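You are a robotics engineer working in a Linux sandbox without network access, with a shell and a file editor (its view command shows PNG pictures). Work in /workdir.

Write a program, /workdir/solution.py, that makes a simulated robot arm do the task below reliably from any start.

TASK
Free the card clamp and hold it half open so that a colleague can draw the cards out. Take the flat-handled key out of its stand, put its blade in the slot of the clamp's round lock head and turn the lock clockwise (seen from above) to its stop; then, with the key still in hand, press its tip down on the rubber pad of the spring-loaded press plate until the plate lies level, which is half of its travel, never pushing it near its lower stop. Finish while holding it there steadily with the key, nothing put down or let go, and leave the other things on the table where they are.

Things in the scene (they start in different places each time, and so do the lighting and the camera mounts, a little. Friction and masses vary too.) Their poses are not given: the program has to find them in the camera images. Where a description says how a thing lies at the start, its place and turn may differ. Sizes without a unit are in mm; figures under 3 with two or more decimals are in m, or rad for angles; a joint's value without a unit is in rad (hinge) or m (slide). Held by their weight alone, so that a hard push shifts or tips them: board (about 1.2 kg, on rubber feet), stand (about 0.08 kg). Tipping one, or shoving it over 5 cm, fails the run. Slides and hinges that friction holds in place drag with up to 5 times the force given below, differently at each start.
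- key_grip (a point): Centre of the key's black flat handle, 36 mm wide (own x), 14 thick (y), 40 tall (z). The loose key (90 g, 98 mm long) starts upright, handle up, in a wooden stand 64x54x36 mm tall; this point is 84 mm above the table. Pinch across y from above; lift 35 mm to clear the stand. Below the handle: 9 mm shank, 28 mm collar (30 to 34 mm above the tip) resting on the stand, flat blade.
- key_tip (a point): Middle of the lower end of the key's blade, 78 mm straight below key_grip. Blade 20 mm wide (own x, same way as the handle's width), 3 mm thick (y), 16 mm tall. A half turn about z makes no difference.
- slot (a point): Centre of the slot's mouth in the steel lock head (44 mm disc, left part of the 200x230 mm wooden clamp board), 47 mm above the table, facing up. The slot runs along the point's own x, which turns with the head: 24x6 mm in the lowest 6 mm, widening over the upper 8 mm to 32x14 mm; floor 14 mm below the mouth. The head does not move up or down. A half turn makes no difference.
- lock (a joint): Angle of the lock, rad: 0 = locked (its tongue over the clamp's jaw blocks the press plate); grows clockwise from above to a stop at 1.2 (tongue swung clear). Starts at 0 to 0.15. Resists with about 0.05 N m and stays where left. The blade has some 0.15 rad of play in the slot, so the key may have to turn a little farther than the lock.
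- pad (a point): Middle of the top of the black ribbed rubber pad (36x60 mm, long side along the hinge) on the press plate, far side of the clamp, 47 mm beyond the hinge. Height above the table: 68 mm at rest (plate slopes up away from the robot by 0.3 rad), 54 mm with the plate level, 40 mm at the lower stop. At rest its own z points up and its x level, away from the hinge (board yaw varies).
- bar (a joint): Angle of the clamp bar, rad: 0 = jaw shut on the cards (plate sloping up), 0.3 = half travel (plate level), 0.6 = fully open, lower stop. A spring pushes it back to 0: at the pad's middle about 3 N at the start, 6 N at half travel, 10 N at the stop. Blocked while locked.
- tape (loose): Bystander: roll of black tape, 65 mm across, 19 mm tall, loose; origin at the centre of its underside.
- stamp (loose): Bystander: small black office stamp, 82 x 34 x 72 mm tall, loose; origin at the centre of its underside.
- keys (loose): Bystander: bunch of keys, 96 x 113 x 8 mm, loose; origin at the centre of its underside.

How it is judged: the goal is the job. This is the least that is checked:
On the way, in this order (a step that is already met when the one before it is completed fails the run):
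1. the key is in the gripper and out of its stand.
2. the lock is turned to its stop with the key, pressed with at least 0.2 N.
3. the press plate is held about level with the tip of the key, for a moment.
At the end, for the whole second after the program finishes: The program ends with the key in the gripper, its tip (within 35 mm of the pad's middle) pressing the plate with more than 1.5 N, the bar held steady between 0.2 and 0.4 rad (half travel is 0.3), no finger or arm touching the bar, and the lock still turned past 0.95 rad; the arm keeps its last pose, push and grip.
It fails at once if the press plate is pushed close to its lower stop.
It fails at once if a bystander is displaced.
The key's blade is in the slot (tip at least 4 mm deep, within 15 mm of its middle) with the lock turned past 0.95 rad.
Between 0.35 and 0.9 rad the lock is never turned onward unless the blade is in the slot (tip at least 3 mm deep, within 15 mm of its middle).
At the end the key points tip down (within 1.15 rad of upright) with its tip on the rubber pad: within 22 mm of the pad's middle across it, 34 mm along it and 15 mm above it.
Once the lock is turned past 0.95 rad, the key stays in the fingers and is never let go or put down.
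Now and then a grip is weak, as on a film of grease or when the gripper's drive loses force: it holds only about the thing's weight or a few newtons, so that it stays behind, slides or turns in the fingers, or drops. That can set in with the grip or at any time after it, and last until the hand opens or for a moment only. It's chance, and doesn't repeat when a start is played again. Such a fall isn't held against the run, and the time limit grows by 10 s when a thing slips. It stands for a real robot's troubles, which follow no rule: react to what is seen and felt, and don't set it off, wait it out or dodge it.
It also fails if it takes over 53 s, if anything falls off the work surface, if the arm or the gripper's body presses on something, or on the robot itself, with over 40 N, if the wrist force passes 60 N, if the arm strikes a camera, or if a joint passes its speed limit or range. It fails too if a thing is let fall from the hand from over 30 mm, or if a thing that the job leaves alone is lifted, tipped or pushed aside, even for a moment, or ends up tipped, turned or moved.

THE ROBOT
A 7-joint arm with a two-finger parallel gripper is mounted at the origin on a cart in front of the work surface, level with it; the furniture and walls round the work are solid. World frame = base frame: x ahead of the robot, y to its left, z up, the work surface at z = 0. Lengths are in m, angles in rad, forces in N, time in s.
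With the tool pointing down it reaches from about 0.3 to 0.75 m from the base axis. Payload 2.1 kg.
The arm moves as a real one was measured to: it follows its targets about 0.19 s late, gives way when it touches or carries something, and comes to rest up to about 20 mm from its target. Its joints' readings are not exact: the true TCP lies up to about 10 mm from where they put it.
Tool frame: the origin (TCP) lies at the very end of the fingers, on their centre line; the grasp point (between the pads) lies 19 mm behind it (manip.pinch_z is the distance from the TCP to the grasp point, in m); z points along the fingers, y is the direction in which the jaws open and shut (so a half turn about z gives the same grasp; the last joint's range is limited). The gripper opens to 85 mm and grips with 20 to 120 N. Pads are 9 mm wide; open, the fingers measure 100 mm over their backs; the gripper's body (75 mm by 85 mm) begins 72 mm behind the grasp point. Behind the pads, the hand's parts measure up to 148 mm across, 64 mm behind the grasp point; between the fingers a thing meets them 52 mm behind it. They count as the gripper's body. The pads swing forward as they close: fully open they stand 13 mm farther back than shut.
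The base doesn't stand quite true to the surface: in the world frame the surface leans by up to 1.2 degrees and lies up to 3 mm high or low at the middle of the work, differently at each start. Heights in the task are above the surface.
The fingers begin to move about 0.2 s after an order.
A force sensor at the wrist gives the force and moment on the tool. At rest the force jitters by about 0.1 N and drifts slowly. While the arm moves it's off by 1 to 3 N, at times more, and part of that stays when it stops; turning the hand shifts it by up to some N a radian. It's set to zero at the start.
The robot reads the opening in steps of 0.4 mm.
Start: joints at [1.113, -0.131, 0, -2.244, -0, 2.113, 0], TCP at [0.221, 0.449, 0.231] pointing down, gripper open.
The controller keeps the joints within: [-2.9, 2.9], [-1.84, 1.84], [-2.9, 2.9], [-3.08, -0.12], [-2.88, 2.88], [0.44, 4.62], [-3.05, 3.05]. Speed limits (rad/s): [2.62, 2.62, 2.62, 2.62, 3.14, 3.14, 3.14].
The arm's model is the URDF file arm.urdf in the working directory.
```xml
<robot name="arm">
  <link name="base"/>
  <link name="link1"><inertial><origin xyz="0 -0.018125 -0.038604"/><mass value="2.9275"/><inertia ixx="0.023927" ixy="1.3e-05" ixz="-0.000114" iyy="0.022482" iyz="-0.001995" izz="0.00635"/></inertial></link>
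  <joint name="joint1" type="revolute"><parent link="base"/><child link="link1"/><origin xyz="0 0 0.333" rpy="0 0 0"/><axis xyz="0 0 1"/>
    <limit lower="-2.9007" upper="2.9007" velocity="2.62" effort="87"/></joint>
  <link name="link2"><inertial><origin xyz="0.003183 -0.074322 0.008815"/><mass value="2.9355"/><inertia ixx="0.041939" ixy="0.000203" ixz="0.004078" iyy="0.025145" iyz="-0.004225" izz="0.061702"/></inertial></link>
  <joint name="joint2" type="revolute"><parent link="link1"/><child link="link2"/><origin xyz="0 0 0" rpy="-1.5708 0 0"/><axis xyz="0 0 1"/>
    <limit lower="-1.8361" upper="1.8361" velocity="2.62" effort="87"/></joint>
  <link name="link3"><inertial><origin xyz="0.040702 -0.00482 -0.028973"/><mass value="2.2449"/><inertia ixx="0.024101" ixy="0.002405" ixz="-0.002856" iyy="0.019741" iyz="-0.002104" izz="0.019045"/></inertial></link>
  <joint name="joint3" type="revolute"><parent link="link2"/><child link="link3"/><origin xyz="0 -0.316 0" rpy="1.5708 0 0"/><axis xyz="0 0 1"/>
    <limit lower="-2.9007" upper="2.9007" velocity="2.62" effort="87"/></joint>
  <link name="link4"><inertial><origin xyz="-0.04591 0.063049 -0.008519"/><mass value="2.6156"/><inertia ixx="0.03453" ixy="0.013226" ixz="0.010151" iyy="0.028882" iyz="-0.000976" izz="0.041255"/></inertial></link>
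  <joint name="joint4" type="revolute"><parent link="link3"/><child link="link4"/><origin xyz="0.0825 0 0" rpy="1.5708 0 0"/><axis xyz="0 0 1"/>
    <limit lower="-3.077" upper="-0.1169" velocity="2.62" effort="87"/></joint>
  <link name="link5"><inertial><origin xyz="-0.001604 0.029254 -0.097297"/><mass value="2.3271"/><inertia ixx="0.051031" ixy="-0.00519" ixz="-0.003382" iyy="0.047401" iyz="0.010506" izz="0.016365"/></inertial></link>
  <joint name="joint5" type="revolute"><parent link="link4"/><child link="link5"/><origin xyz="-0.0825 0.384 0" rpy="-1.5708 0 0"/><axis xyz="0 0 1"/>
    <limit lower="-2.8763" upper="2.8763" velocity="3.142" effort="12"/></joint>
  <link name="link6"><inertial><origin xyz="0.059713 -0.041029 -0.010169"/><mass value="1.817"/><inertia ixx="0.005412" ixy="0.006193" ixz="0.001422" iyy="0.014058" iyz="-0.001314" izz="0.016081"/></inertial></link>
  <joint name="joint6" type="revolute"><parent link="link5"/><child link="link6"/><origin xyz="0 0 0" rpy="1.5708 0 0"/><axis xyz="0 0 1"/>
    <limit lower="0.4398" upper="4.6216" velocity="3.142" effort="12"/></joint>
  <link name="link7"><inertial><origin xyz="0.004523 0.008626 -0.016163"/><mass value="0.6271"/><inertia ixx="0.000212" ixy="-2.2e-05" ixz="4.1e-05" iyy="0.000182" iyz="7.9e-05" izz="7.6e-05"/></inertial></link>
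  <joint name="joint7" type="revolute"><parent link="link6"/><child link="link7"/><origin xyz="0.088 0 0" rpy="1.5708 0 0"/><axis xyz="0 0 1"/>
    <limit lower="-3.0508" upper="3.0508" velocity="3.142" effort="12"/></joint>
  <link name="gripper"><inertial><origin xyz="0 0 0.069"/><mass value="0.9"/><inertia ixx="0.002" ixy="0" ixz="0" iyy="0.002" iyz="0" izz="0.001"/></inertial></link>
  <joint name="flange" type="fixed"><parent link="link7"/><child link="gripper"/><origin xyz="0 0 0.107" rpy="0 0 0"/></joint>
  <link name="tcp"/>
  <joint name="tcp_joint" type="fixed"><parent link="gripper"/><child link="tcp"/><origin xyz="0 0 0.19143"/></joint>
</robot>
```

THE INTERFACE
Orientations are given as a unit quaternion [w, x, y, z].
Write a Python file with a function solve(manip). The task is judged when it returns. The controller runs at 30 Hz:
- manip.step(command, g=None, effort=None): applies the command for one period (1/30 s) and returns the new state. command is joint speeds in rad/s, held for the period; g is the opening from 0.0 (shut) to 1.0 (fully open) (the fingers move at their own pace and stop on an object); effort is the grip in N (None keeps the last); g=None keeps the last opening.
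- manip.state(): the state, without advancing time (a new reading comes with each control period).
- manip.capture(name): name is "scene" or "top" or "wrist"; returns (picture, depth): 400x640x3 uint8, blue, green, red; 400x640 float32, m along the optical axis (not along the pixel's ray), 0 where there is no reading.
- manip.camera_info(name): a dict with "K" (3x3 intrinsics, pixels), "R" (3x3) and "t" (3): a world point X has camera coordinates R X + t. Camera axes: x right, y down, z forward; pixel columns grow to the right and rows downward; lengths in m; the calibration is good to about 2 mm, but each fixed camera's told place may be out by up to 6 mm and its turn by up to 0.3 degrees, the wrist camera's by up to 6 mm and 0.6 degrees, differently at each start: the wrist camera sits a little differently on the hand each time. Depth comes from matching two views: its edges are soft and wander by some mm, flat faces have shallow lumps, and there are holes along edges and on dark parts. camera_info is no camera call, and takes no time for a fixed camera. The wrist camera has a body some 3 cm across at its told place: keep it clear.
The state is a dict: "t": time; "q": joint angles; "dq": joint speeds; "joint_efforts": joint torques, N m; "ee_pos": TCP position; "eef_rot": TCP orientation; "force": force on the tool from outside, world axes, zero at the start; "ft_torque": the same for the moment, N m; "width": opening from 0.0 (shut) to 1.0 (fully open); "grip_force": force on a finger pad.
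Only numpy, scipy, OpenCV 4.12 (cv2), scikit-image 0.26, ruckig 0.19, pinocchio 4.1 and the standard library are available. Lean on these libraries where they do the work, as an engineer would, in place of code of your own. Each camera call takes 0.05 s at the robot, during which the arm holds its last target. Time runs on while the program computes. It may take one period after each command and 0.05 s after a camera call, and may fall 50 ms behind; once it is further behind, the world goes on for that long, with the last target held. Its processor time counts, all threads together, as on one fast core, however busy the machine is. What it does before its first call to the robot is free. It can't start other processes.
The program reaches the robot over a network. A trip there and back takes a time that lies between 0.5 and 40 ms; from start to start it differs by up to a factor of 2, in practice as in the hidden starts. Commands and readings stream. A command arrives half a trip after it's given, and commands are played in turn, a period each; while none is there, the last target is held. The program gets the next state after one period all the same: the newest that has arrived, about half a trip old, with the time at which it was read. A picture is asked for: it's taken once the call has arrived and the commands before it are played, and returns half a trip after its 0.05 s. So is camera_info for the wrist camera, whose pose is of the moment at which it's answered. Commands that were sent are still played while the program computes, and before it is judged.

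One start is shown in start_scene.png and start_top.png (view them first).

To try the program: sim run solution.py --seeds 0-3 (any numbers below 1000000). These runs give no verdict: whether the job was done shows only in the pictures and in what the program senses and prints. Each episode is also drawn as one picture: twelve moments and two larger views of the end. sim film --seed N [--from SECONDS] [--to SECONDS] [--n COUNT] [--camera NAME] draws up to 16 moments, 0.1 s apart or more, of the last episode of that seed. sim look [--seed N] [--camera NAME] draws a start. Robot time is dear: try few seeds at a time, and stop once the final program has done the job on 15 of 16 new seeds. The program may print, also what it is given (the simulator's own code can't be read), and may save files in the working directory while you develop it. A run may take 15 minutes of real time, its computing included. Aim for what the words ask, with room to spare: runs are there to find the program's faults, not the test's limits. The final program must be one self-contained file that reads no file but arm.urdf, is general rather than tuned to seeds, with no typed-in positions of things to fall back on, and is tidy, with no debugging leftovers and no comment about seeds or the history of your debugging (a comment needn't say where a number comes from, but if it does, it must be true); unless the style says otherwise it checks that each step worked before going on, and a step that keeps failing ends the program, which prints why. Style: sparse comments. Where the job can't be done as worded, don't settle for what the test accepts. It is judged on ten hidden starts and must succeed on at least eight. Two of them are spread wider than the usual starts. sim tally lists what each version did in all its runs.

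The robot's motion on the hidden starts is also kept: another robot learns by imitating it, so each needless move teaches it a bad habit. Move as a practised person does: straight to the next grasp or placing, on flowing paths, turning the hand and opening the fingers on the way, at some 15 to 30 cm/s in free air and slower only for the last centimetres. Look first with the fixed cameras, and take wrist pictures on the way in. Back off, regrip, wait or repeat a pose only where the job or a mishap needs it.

View /workdir/start_scene.png

View /workdir/start_top.png

```bash
cd /workdir; ls -la; sim --help; nproc; python -V; which python python3
```

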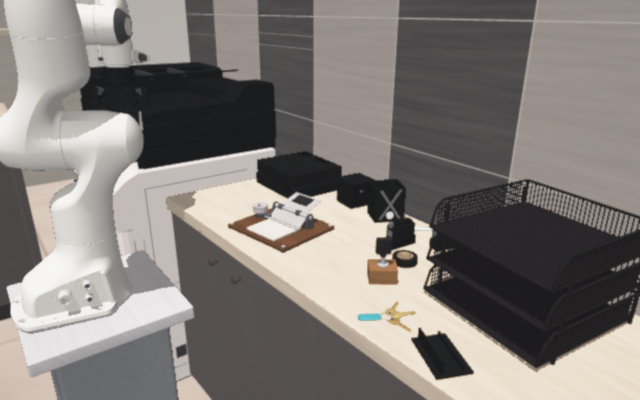

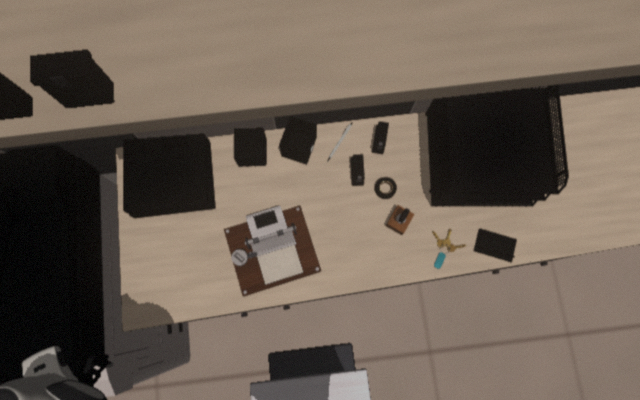

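```text
total 688
drwxr-xr-x  3 agent agent   4096 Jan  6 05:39 .
drwxr-xr-x 23 root  root    4096 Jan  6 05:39 ..
-rw-r--r--  1 agent agent   3549 Jan  1  1970 arm.urdf
drwxr-xr-x  2 agent agent   4096 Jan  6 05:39 pics
-rw-r--r--  1 agent agent 300521 Jan  1  1970 start_scene.png
-rw-r--r--  1 agent agent 383622 Jan  1  1970 start_top.png
usage: sim [-h] {run,look,film,tally} ...

positional arguments:
  {run,look,film,tally}

options:
  -h, --help            show this help message and exit
4
Python 3.13.15
/bin/python
/bin/python3
```

```bash
cd /workdir; sim run --help; sim look --help; sim film --help; sim tally; ls pics; cat arm.urdf | head -5; python -c "import matplotlib; print(matplotlib.__version__)"; python -c "import pinocchio, ruckig, cv2; print('ok')"
```

```text
usage: sim run [-h] [--seeds SEEDS] [--film] program

positional arguments:
  program

options:
  -h, --help     show this help message and exit
  --seeds SEEDS
  --film
usage: sim look [-h] [--seed SEED] [--camera CAMERA]

options:
  -h, --help       show this help message and exit
  --seed SEED
  --camera CAMERA
usage: sim film [-h] [--seed SEED] [--from START] [--to STOP] [--n N]
                [--camera CAMERA]

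options:
  -h, --help       show this help message and exit
  --seed SEED
  --from START
  --to STOP
  --n N
  --camera CAMERA
no runs yet
<robot name="arm">
  <link name="base"/>
  <link name="link1"><inertial><origin xyz="0 -0.018125 -0.038604"/><mass value="2.9275"/><inertia ixx="0.023927" ixy="1.3e-05" ixz="-0.000114" iyy="0.022482" iyz="-0.001995" izz="0.00635"/></inertial></link>
  <joint name="joint1" type="revolute"><parent link="base"/><child link="link1"/><origin xyz="0 0 0.333" rpy="0 0 0"/><axis xyz="0 0 1"/>
    <limit lower="-2.9007" upper="2.9007" velocity="2.62" effort="87"/></joint>
ok
Traceback (most recent call last):
  File "<string>", line 1, in <module>
    import matplotlib; print(matplotlib.__version__)
    ^^^^^^^^^^^^^^^^^
ModuleNotFoundError: No module named 'matplotlib'
```

```bash
cd /workdir; for s in 1 2 3 4 5 6; do sim look --seed $s --camera top; done; sim look --seed 1 --camera wrist; sim look --seed 1; ls pics
```

```text
picture: /workdir/pics/look_1.png
picture: /workdir/pics/look_2.png
picture: /workdir/pics/look_3.png
picture: /workdir/pics/look_4.png
picture: /workdir/pics/look_5.png
picture: /workdir/pics/look_6.png
picture: /workdir/pics/look_7.png
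picture: /workdir/pics/look_8.png
look_1.png
look_2.png
look_3.png
look_4.png
look_5.png
look_6.png
look_7.png
look_8.png
```

```bash
cd /workdir; python -c "
import cv2,numpy as np
I=[cv2.imread(f'pics/look_{i}.png') for i in range(1,9)]
print([i.shape for i in I])
cv2.imwrite('m.png',np.vstack([np.hstack(I[i:i+2]) for i in (0,2,4)]))"
```

View /workdir/m.png

View /workdir/pics/look_7.png

```text
[(400, 640, 3), (400, 640, 3), (400, 640, 3), (400, 640, 3), (400, 640, 3), (400, 640, 3), (400, 640, 3), (400, 640, 3)]
```

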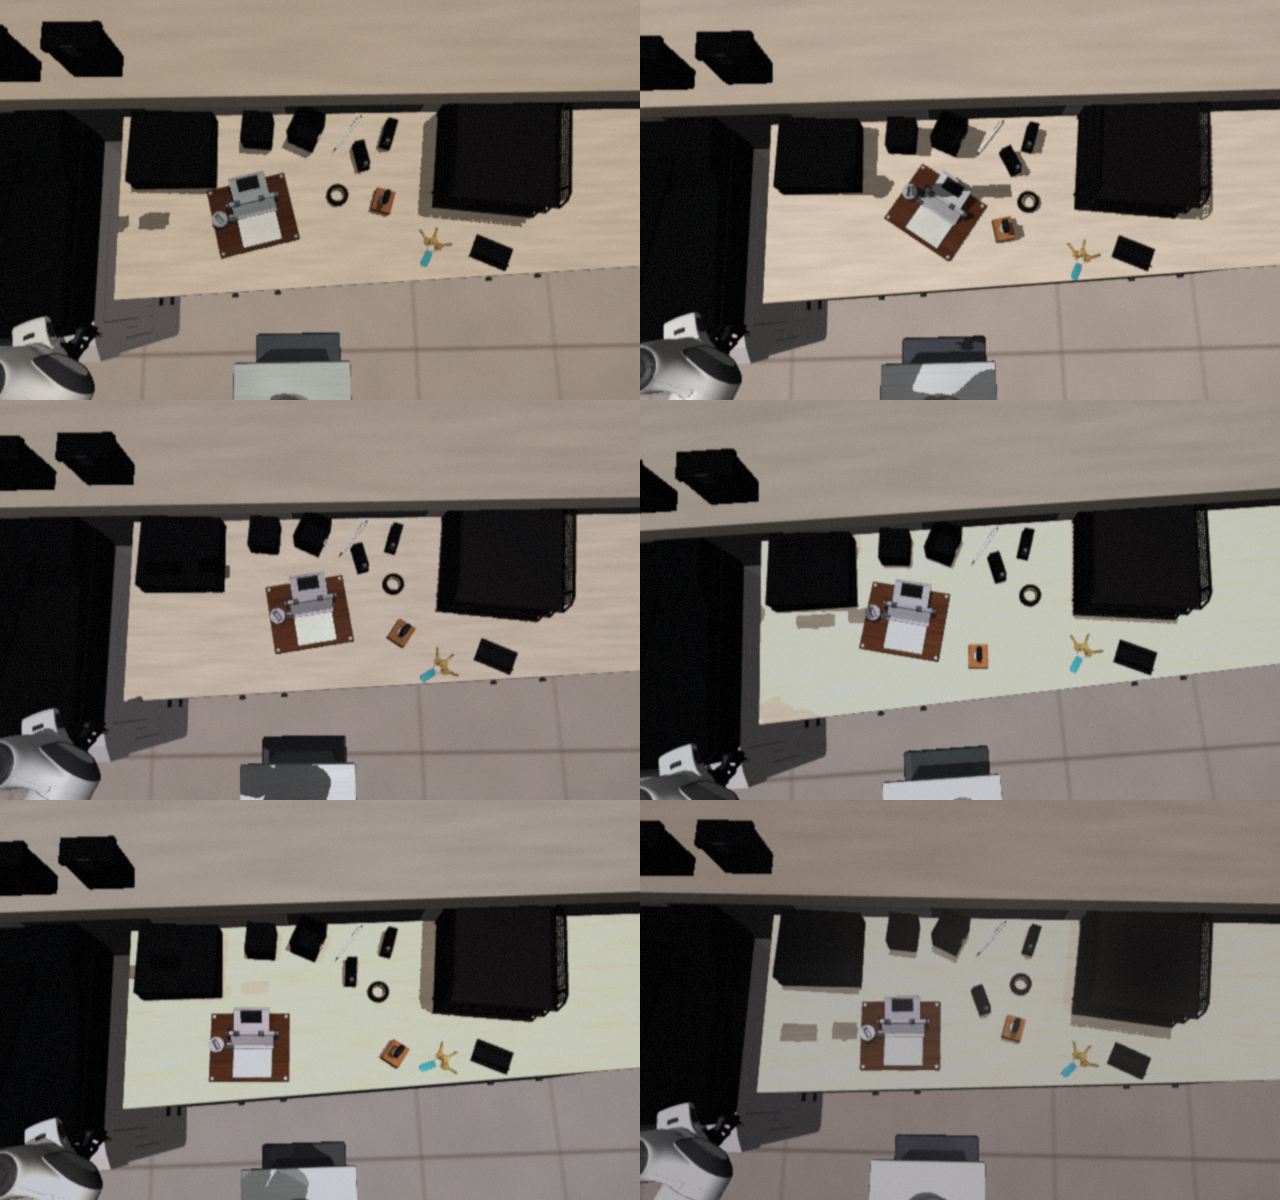

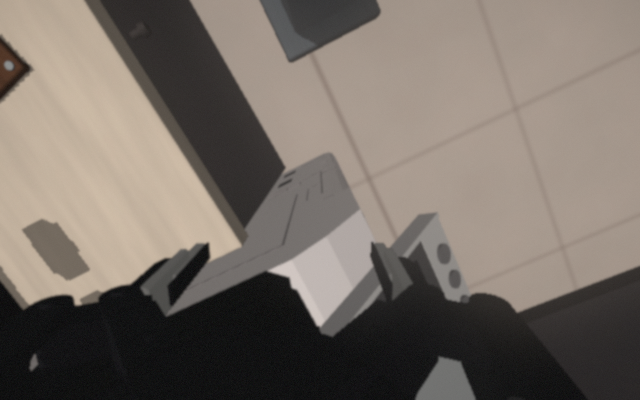

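```bash
cd /workdir; mkdir -p dev data; cat > dev/p0.py <<'E'
import numpy as np, pickle, time, os
def solve(manip):
    d={'s':manip.state()}
    for n in ('top','scene','wrist'):
        d[n]=(manip.capture(n),manip.camera_info(n))
    print(d['s']); 
    for n in ('top','scene','wrist'): print(n,d[n][1])
    print([a for a in dir(manip) if a[0]!='_'], manip.pinch_z)
    k=len([f for f in os.listdir('data') if f.startswith('p0')])
    pickle.dump(d,open(f'data/p0_{k}.pkl','wb'))
E
sim run dev/p0.py --seeds 1-2; ls data
```

```text
seed 1: ran (1.47 s)
  peaks (forces smoothed over 0.04 s; joint_speed as a share of its limit): {'wrist_N': 0.04, 'joint_speed': 0.0}
  printed:
    {'t': 0.0, 'q': array([ 1.11300206e+00, -1.28410370e-01, -1.35163760e-06, -2.24487150e+00,
            3.29190926e-06,  2.11263767e+00, -4.66396991e-06]), 'dq': array([-0.00220324, -0.00014492,  0.00267291,  0.00227503,  0.0016333 ,
            0.0020652 ,  0.00102728]), 'joint_efforts': array([ -0.43373539, -26.6522199 ,  -0.53519421,  23.64261092,
             0.71949622,   2.54487058,   0.02867034]), 'ee_pos': array([0.22066071, 0.44785609, 0.22943151]), 'eef_rot': array([ 0.00100854,  0.84910655,  0.52821816, -0.00162406]), 'force': array([0., 0., 0.]), 'ft_torque': array([ 0.00238786, -0.00546332,  0.00161638]), 'grip_force': 0.0, 'width': 0.9990983606557376}
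    top {'K': array([[479.42715804,   0.        , 311.489529  ],
           [  0.        , 479.42715804, 207.79151406],
           [  0.        ,   0.        ,   1.        ]]), 'R': array([[-0.01895364, -0.99980866,  0.00483719],
           [-0.98699421,  0.01793782, -0.15975191],
           [ 0.15963458, -0.00780216, -0.98714534]]), 't': array([-0.04435793,  0.56696764,  1.29173814])}
    scene {'K': array([[478.89044534,   0.        , 328.47473049],
           [  0.        , 478.89044534, 200.56175364],
           [  0.        ,   0.        ,   1.        ]]), 'R': array([[ 0.79721727, -0.60348633, -0.01577581],
           [-0.23804954, -0.29023859, -0.92687323],
           [ 0.55477658,  0.74267476, -0.37504286]]), 't': array([-0.5059626 ,  0.19935968,  1.02074153])}
    wrist {'K': array([[317.41505893,   0.        , 318.33688454],
           [  0.        , 317.41505893, 194.17662655],
           [  0.        ,   0.        ,   1.        ]]), 'R': array([[-8.97770239e-01,  4.40463670e-01, -5.94301042e-04],
           [ 4.28592612e-01,  8.73883741e-01,  2.29424455e-01],
           [ 1.01572488e-01,  2.05715735e-01, -9.73326290e-01]]), 't': array([-0.01059762, -0.51494697,  0.29019926])}
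    ['Unreachable', 'camera_info', 'capture', 'pinch_z', 'state', 'step'] 0.0187
seed 2: ran (1.46 s)
  peaks (forces smoothed over 0.04 s; joint_speed as a share of its limit): {'wrist_N': 0.03, 'joint_speed': 0.0}
  printed:
    {'t': 0.0, 'q': array([ 1.11301677e+00, -1.28490268e-01,  9.28629025e-06, -2.24490918e+00,
           -8.79347427e-06,  2.11264195e+00,  2.94487603e-06]), 'dq': array([ 0.00164897,  0.0004348 ,  0.0012085 , -0.00264956,  0.00097803,
            0.00081676,  0.00030921]), 'joint_efforts': array([-1.22569113e-01, -2.72853597e+01, -2.46994455e-01,  2.34063358e+01,
            6.86730328e-01,  2.48185695e+00, -2.09228253e-02]), 'ee_pos': array([0.2206489 , 0.4478546 , 0.22945452]), 'eef_rot': array([ 0.00100125,  0.84910027,  0.52822833, -0.00160121]), 'force': array([0., 0., 0.]), 'ft_torque': array([ 0.00060138,  0.00313741, -0.00170875]), 'grip_force': 0.0, 'width': 0.9990983606557376}
    top {'K': array([[479.42715804,   0.        , 311.489529  ],
           [  0.        , 479.42715804, 207.79151406],
           [  0.        ,   0.        ,   1.        ]]), 'R': array([[-0.02887369, -0.99933142, -0.02242796],
           [-0.97965757,  0.03274865, -0.19798629],
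           [ 0.19858841,  0.01625513, -0.97994817]]), 't': array([-0.03255276,  0.58244257,  1.30075813])}
    scene {'K': array([[478.89044534,   0.        , 328.47473049],
           [  0.        , 478.89044534, 200.56175364],
           [  0.        ,   0.        ,   1.        ]]), 'R': array([[ 0.80042818, -0.59942624, -0.00170497],
           [-0.21602396, -0.28580643, -0.93362109],
           [ 0.55914969,  0.74766494, -0.35825795]]), 't': array([-0.49996529,  0.17379474,  1.046435  ])}
    wrist {'K': array([[317.41505893,   0.        , 318.33688454],
           [  0.        , 317.41505893, 194.17662655],
           [  0.        ,   0.        ,   1.        ]]), 'R': array([[-8.97771686e-01,  4.40460721e-01, -5.94706912e-04],
           [ 4.28586786e-01,  8.73879372e-01,  2.29451977e-01],
           [ 1.01584285e-01,  2.05740605e-01, -9.73319802e-01]]), 't': array([-0.01059498, -0.51494089,  0.29020357])}
    ['Unreachable', 'camera_info', 'capture', 'pinch_z', 'state', 'step'] 0.0187
2 run
p0_0.pkl
p0_1.pkl
```

```bash
cd /workdir; cat > dev/u.py <<'E'
import numpy as np, pickle, cv2
from scipy.spatial.transform import Rotation as Rot
def cloud(depth,ci):
    v,u=np.mgrid[:400,:640]
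    K=ci['K']; P=np.stack([(u-K[0,2])/K[0,0]*depth,(v-K[1,2])/K[1,1]*depth,depth],-1)
    return (P-ci['t'])@ci['R']
def zimg(depth,ci,lo=-.02,hi=.12):
    z=cloud(depth,ci)[...,2]
    c=cv2.applyColorMap(np.uint8(np.clip((z-lo)/(hi-lo),0,1)*255),cv2.COLORMAP_TURBO); c[depth==0]=255
    return c
E
python -c "
import sys;sys.path.insert(0,'dev')
from u import *
d=pickle.load(open('data/p0_0.pkl','rb'))
(im,dp),ci=d['top']
a=np.hstack([im[140:290,190:420],zimg(dp,ci)[140:290,190:420]])
(im,dp),ci=d['scene']
b=np.hstack([im[150:300,220:450],zimg(dp,ci)[150:300,220:450]])
cv2.imwrite('m.png',cv2.resize(np.vstack([a,b]),None,fx=3.5,fy=3.5,interpolation=cv2.INTER_CUBIC))
(im,dp),ci=d['wrist'];s=d['s']
R=Rot.from_quat(s['eef_rot'],scalar_first=True).as_matrix()
print(R.T@(-ci['R'].T@ci['t']-s['ee_pos']));print(R.T@ci['R'].T)
for n in('top','scene'):print(-d[n][1]['R'].T@d[n][1]['t'])
print(dp[240:320:8,150:420:15].round(3))
"
```

View /workdir/m.png

```text
[-0.0653092  -0.01155459 -0.17090892]
[[-1.65462227e-03  9.72444840e-01  2.33127208e-01]
 [-9.99998456e-01 -1.74709911e-03  1.90187138e-04]
 [ 5.92242838e-04 -2.33126533e-01  9.72446229e-01]]
[ 0.31133886 -0.0727492   1.3892611 ]
[-0.14738367 -1.03240343  0.53629966]
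[[0.413 0.415 0.415 0.414 0.415 0.416 0.415 0.474 0.435 0.402 0.375 0.353
  0.338 0.349 0.363 0.374 1.294 0.299]
 [0.416 0.416 0.415 0.4   0.164 0.417 0.422 0.435 0.403 0.375 0.349 0.332
  0.338 0.349 0.359 0.375 0.165 0.286]
 [0.418 0.418 0.419 0.145 0.    0.425 0.432 0.4   0.375 0.348 0.326 0.33
  0.337 0.345 0.358 0.373 0.155 0.   ]
 [0.421 0.421 0.137 0.144 0.154 0.428 0.396 0.371 0.346 0.325 0.324 0.33
  0.338 0.346 0.358 0.37  0.146 0.137]
 [0.422 0.133 0.13  0.138 0.155 0.    0.368 0.345 0.309 0.322 0.328 0.331
  0.337 0.347 0.355 0.275 0.143 0.13 ]
 [0.    0.122 0.128 0.136 0.391 0.366 0.342 0.306 0.269 0.294 0.327 0.331
  0.337 0.345 0.353 0.258 0.142 0.131]
 [0.    0.117 0.129 0.136 0.362 0.341 0.305 0.27  0.254 0.266 0.274 0.332
  0.337 0.344 0.    0.246 0.189 0.129]
 [0.106 0.115 0.13  0.    0.338 0.303 0.267 0.254 0.244 0.    0.262 0.331
  0.336 0.346 0.247 0.236 0.248 0.128]
 [0.101 0.1   0.129 0.335 0.291 0.267 0.    0.241 0.    0.242 0.    0.332
  0.337 0.344 0.235 0.234 0.    0.125]
 [0.088 0.089 0.089 0.283 0.267 0.25  0.238 0.226 0.226 0.232 0.241 0.274
  0.339 0.236 0.226 0.233 0.09  0.089]]
```

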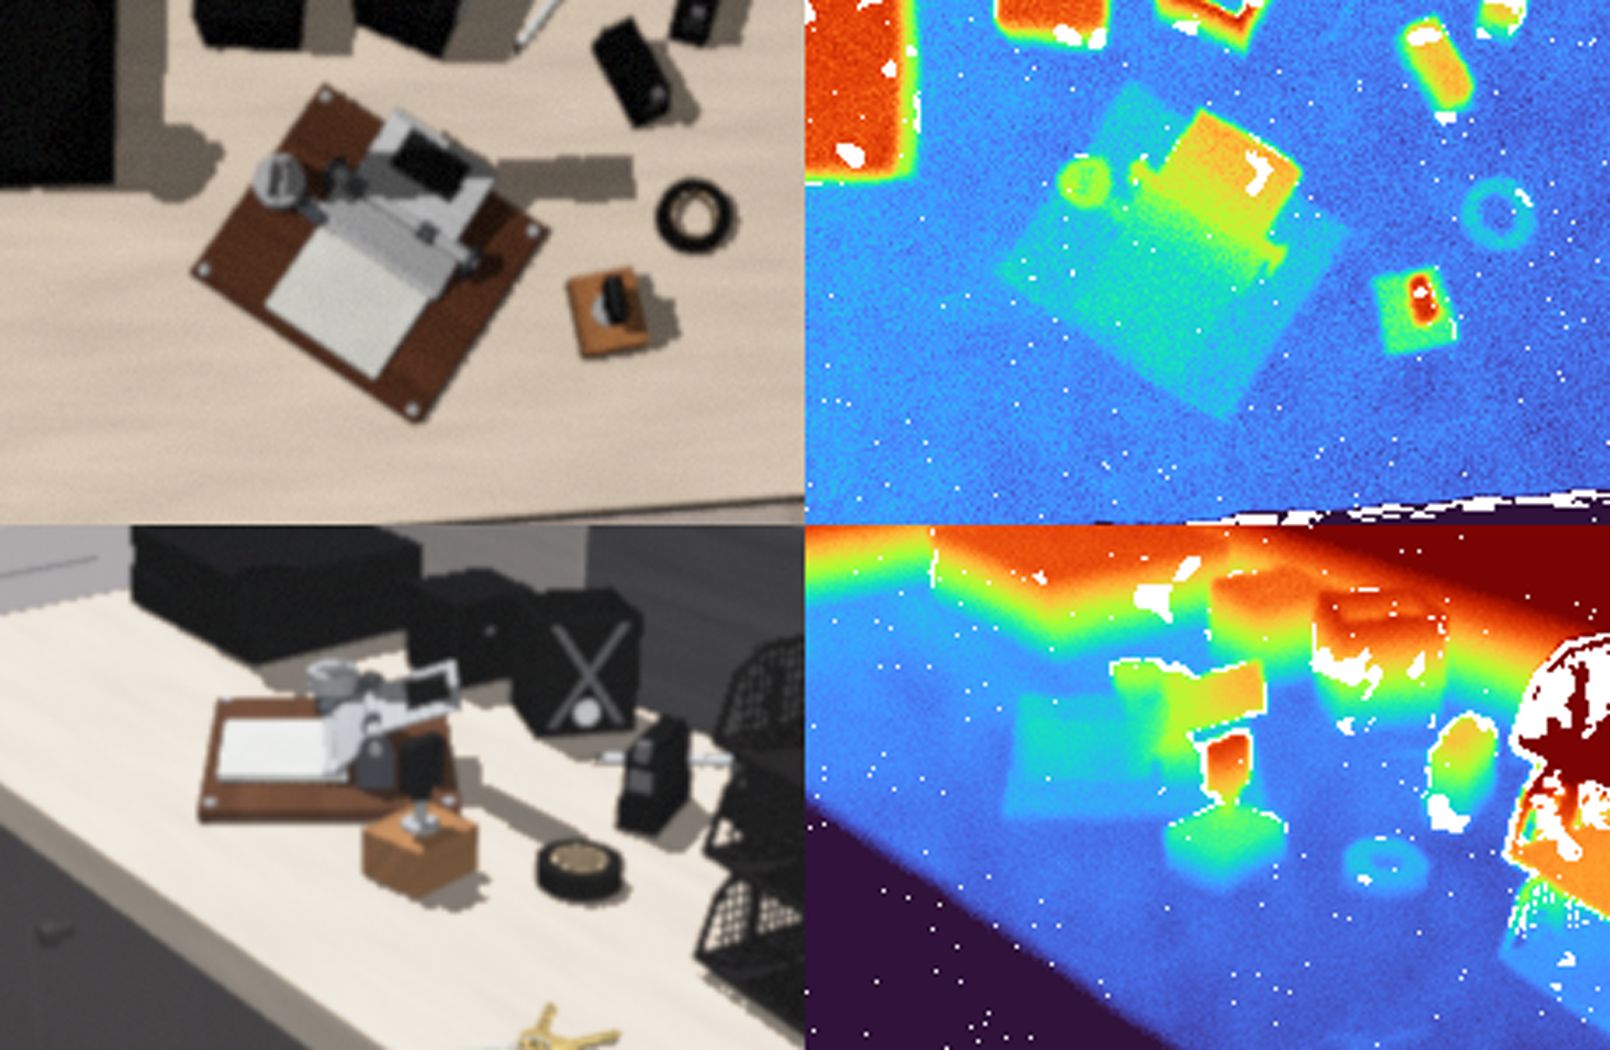

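```bash
cd /workdir; cat > dev/top.py <<'E'
import numpy as np, cv2
def cloud(depth,K,R,t):
    v,u=np.mgrid[:depth.shape[0],:depth.shape[1]]
    P=np.stack([(u-K[0,2])/K[0,0]*depth,(v-K[1,2])/K[1,1]*depth,depth],-1)
    return (P-t)@R
def fit_plane(P,tol=(.015,.008,.005)):
    c=np.array([0,0,np.median(P[:,2])]);A=np.c_[P[:,:2],np.ones(len(P))]
    for t in tol:
        k=np.abs(A@c-P[:,2])<t
        c=np.linalg.lstsq(A[k],P[k,2],rcond=None)[0]
    return c
def survey(im,dp,ci):
    P=cloud(dp,ci['K'],ci['R'],ci['t'])
    ws=(dp>0)&(P[...,0]>.25)&(P[...,0]<.85)&(abs(P[...,1])<.5)
    pl=fit_plane(P[ws&(abs(P[...,2])<.03)][::5])
    h=P[...,2]-P[...,:2]@pl[:2]-pl[2]
    f=im.astype(np.float32)+4
    red=(f[...,2]-f[...,0])/(f[...,2]+f[...,0])
    return P,ws,pl,h,red
E
python -c "
import sys;sys.path.insert(0,'dev')
from u import *
import top
out=[]
for k in (0,1):
    d=pickle.load(open(f'data/p0_{k}.pkl','rb'))
    (im,dp),ci=d['top']
    P,ws,pl,h,red=top.survey(im,dp,ci);print(pl)
    out.append(np.hstack([im[130:290,180:420],cv2.applyColorMap(np.uint8(np.clip(red*400,0,255)),cv2.COLORMAP_TURBO)[130:290,180:420]]))
    m=ws&(red>.25)&(h>.006)&(h<.045)
    n,L,st,_=cv2.connectedComponentsWithStats(cv2.morphologyEx(np.uint8(m),cv2.MORPH_CLOSE,np.ones((3,3))))
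    for i in range(1,n):
        if st[i,4]>40:
            k=(L==i)&m;print(st[i],np.median(h[k]),np.median(im[k],0),cv2.minAreaRect(np.float32(P[k][:,:2]*1000)))
cv2.imwrite('m.png',cv2.resize(np.vstack(out),None,fx=3,fy=3,interpolation=cv2.INTER_CUBIC))
"
```

View /workdir/m.png

```text
[0.00635821 0.01544047 0.00101365]
[270 167  28  29 398] 0.012723785385008474 [26.5 41.  71. ] ((673.580810546875, 30.465354919433594), (65.75410461425781, 80.06842041015625), 53.0925407409668)
[ 248  195   96   63 1663] 0.012201377156326847 [28. 43. 74.] ((580.9257202148438, -1.51202392578125), (225.52586364746094, 194.452880859375), 54.31395721435547)
[352 217  24  25 279] 0.03331110226863829 [ 55.  92. 142.] ((522.3338012695312, -197.15554809570312), (64.0482406616211, 55.53582763671875), 9.292571067810059)
[437 250  11   9  43] 0.007019658212267631 [ 75.5 129.  160. ] ((444.3312683105469, -422.25836181640625), (31.010705947875977, 17.079233169555664), 67.44677734375)
[-0.01672847  0.0025359   0.00580146]
[ 215  175   84   82 1734] 0.012183770432100208 [23. 35. 60.] ((556.0697631835938, 114.24742126464844), (195.52955627441406, 225.67266845703125), 12.949525833129883)
[209 187  24  29 429] 0.012777882966822163 [22. 34. 58.] ((593.2777099609375, 205.218505859375), (83.3443374633789, 65.75191497802734), 7.167986869812012)
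[371 188  24  27 330] 0.03295954077244437 [ 44.  74. 123.] ((587.1328735351562, -258.922607421875), (54.888877868652344, 63.84813690185547), 72.57398986816406)
```

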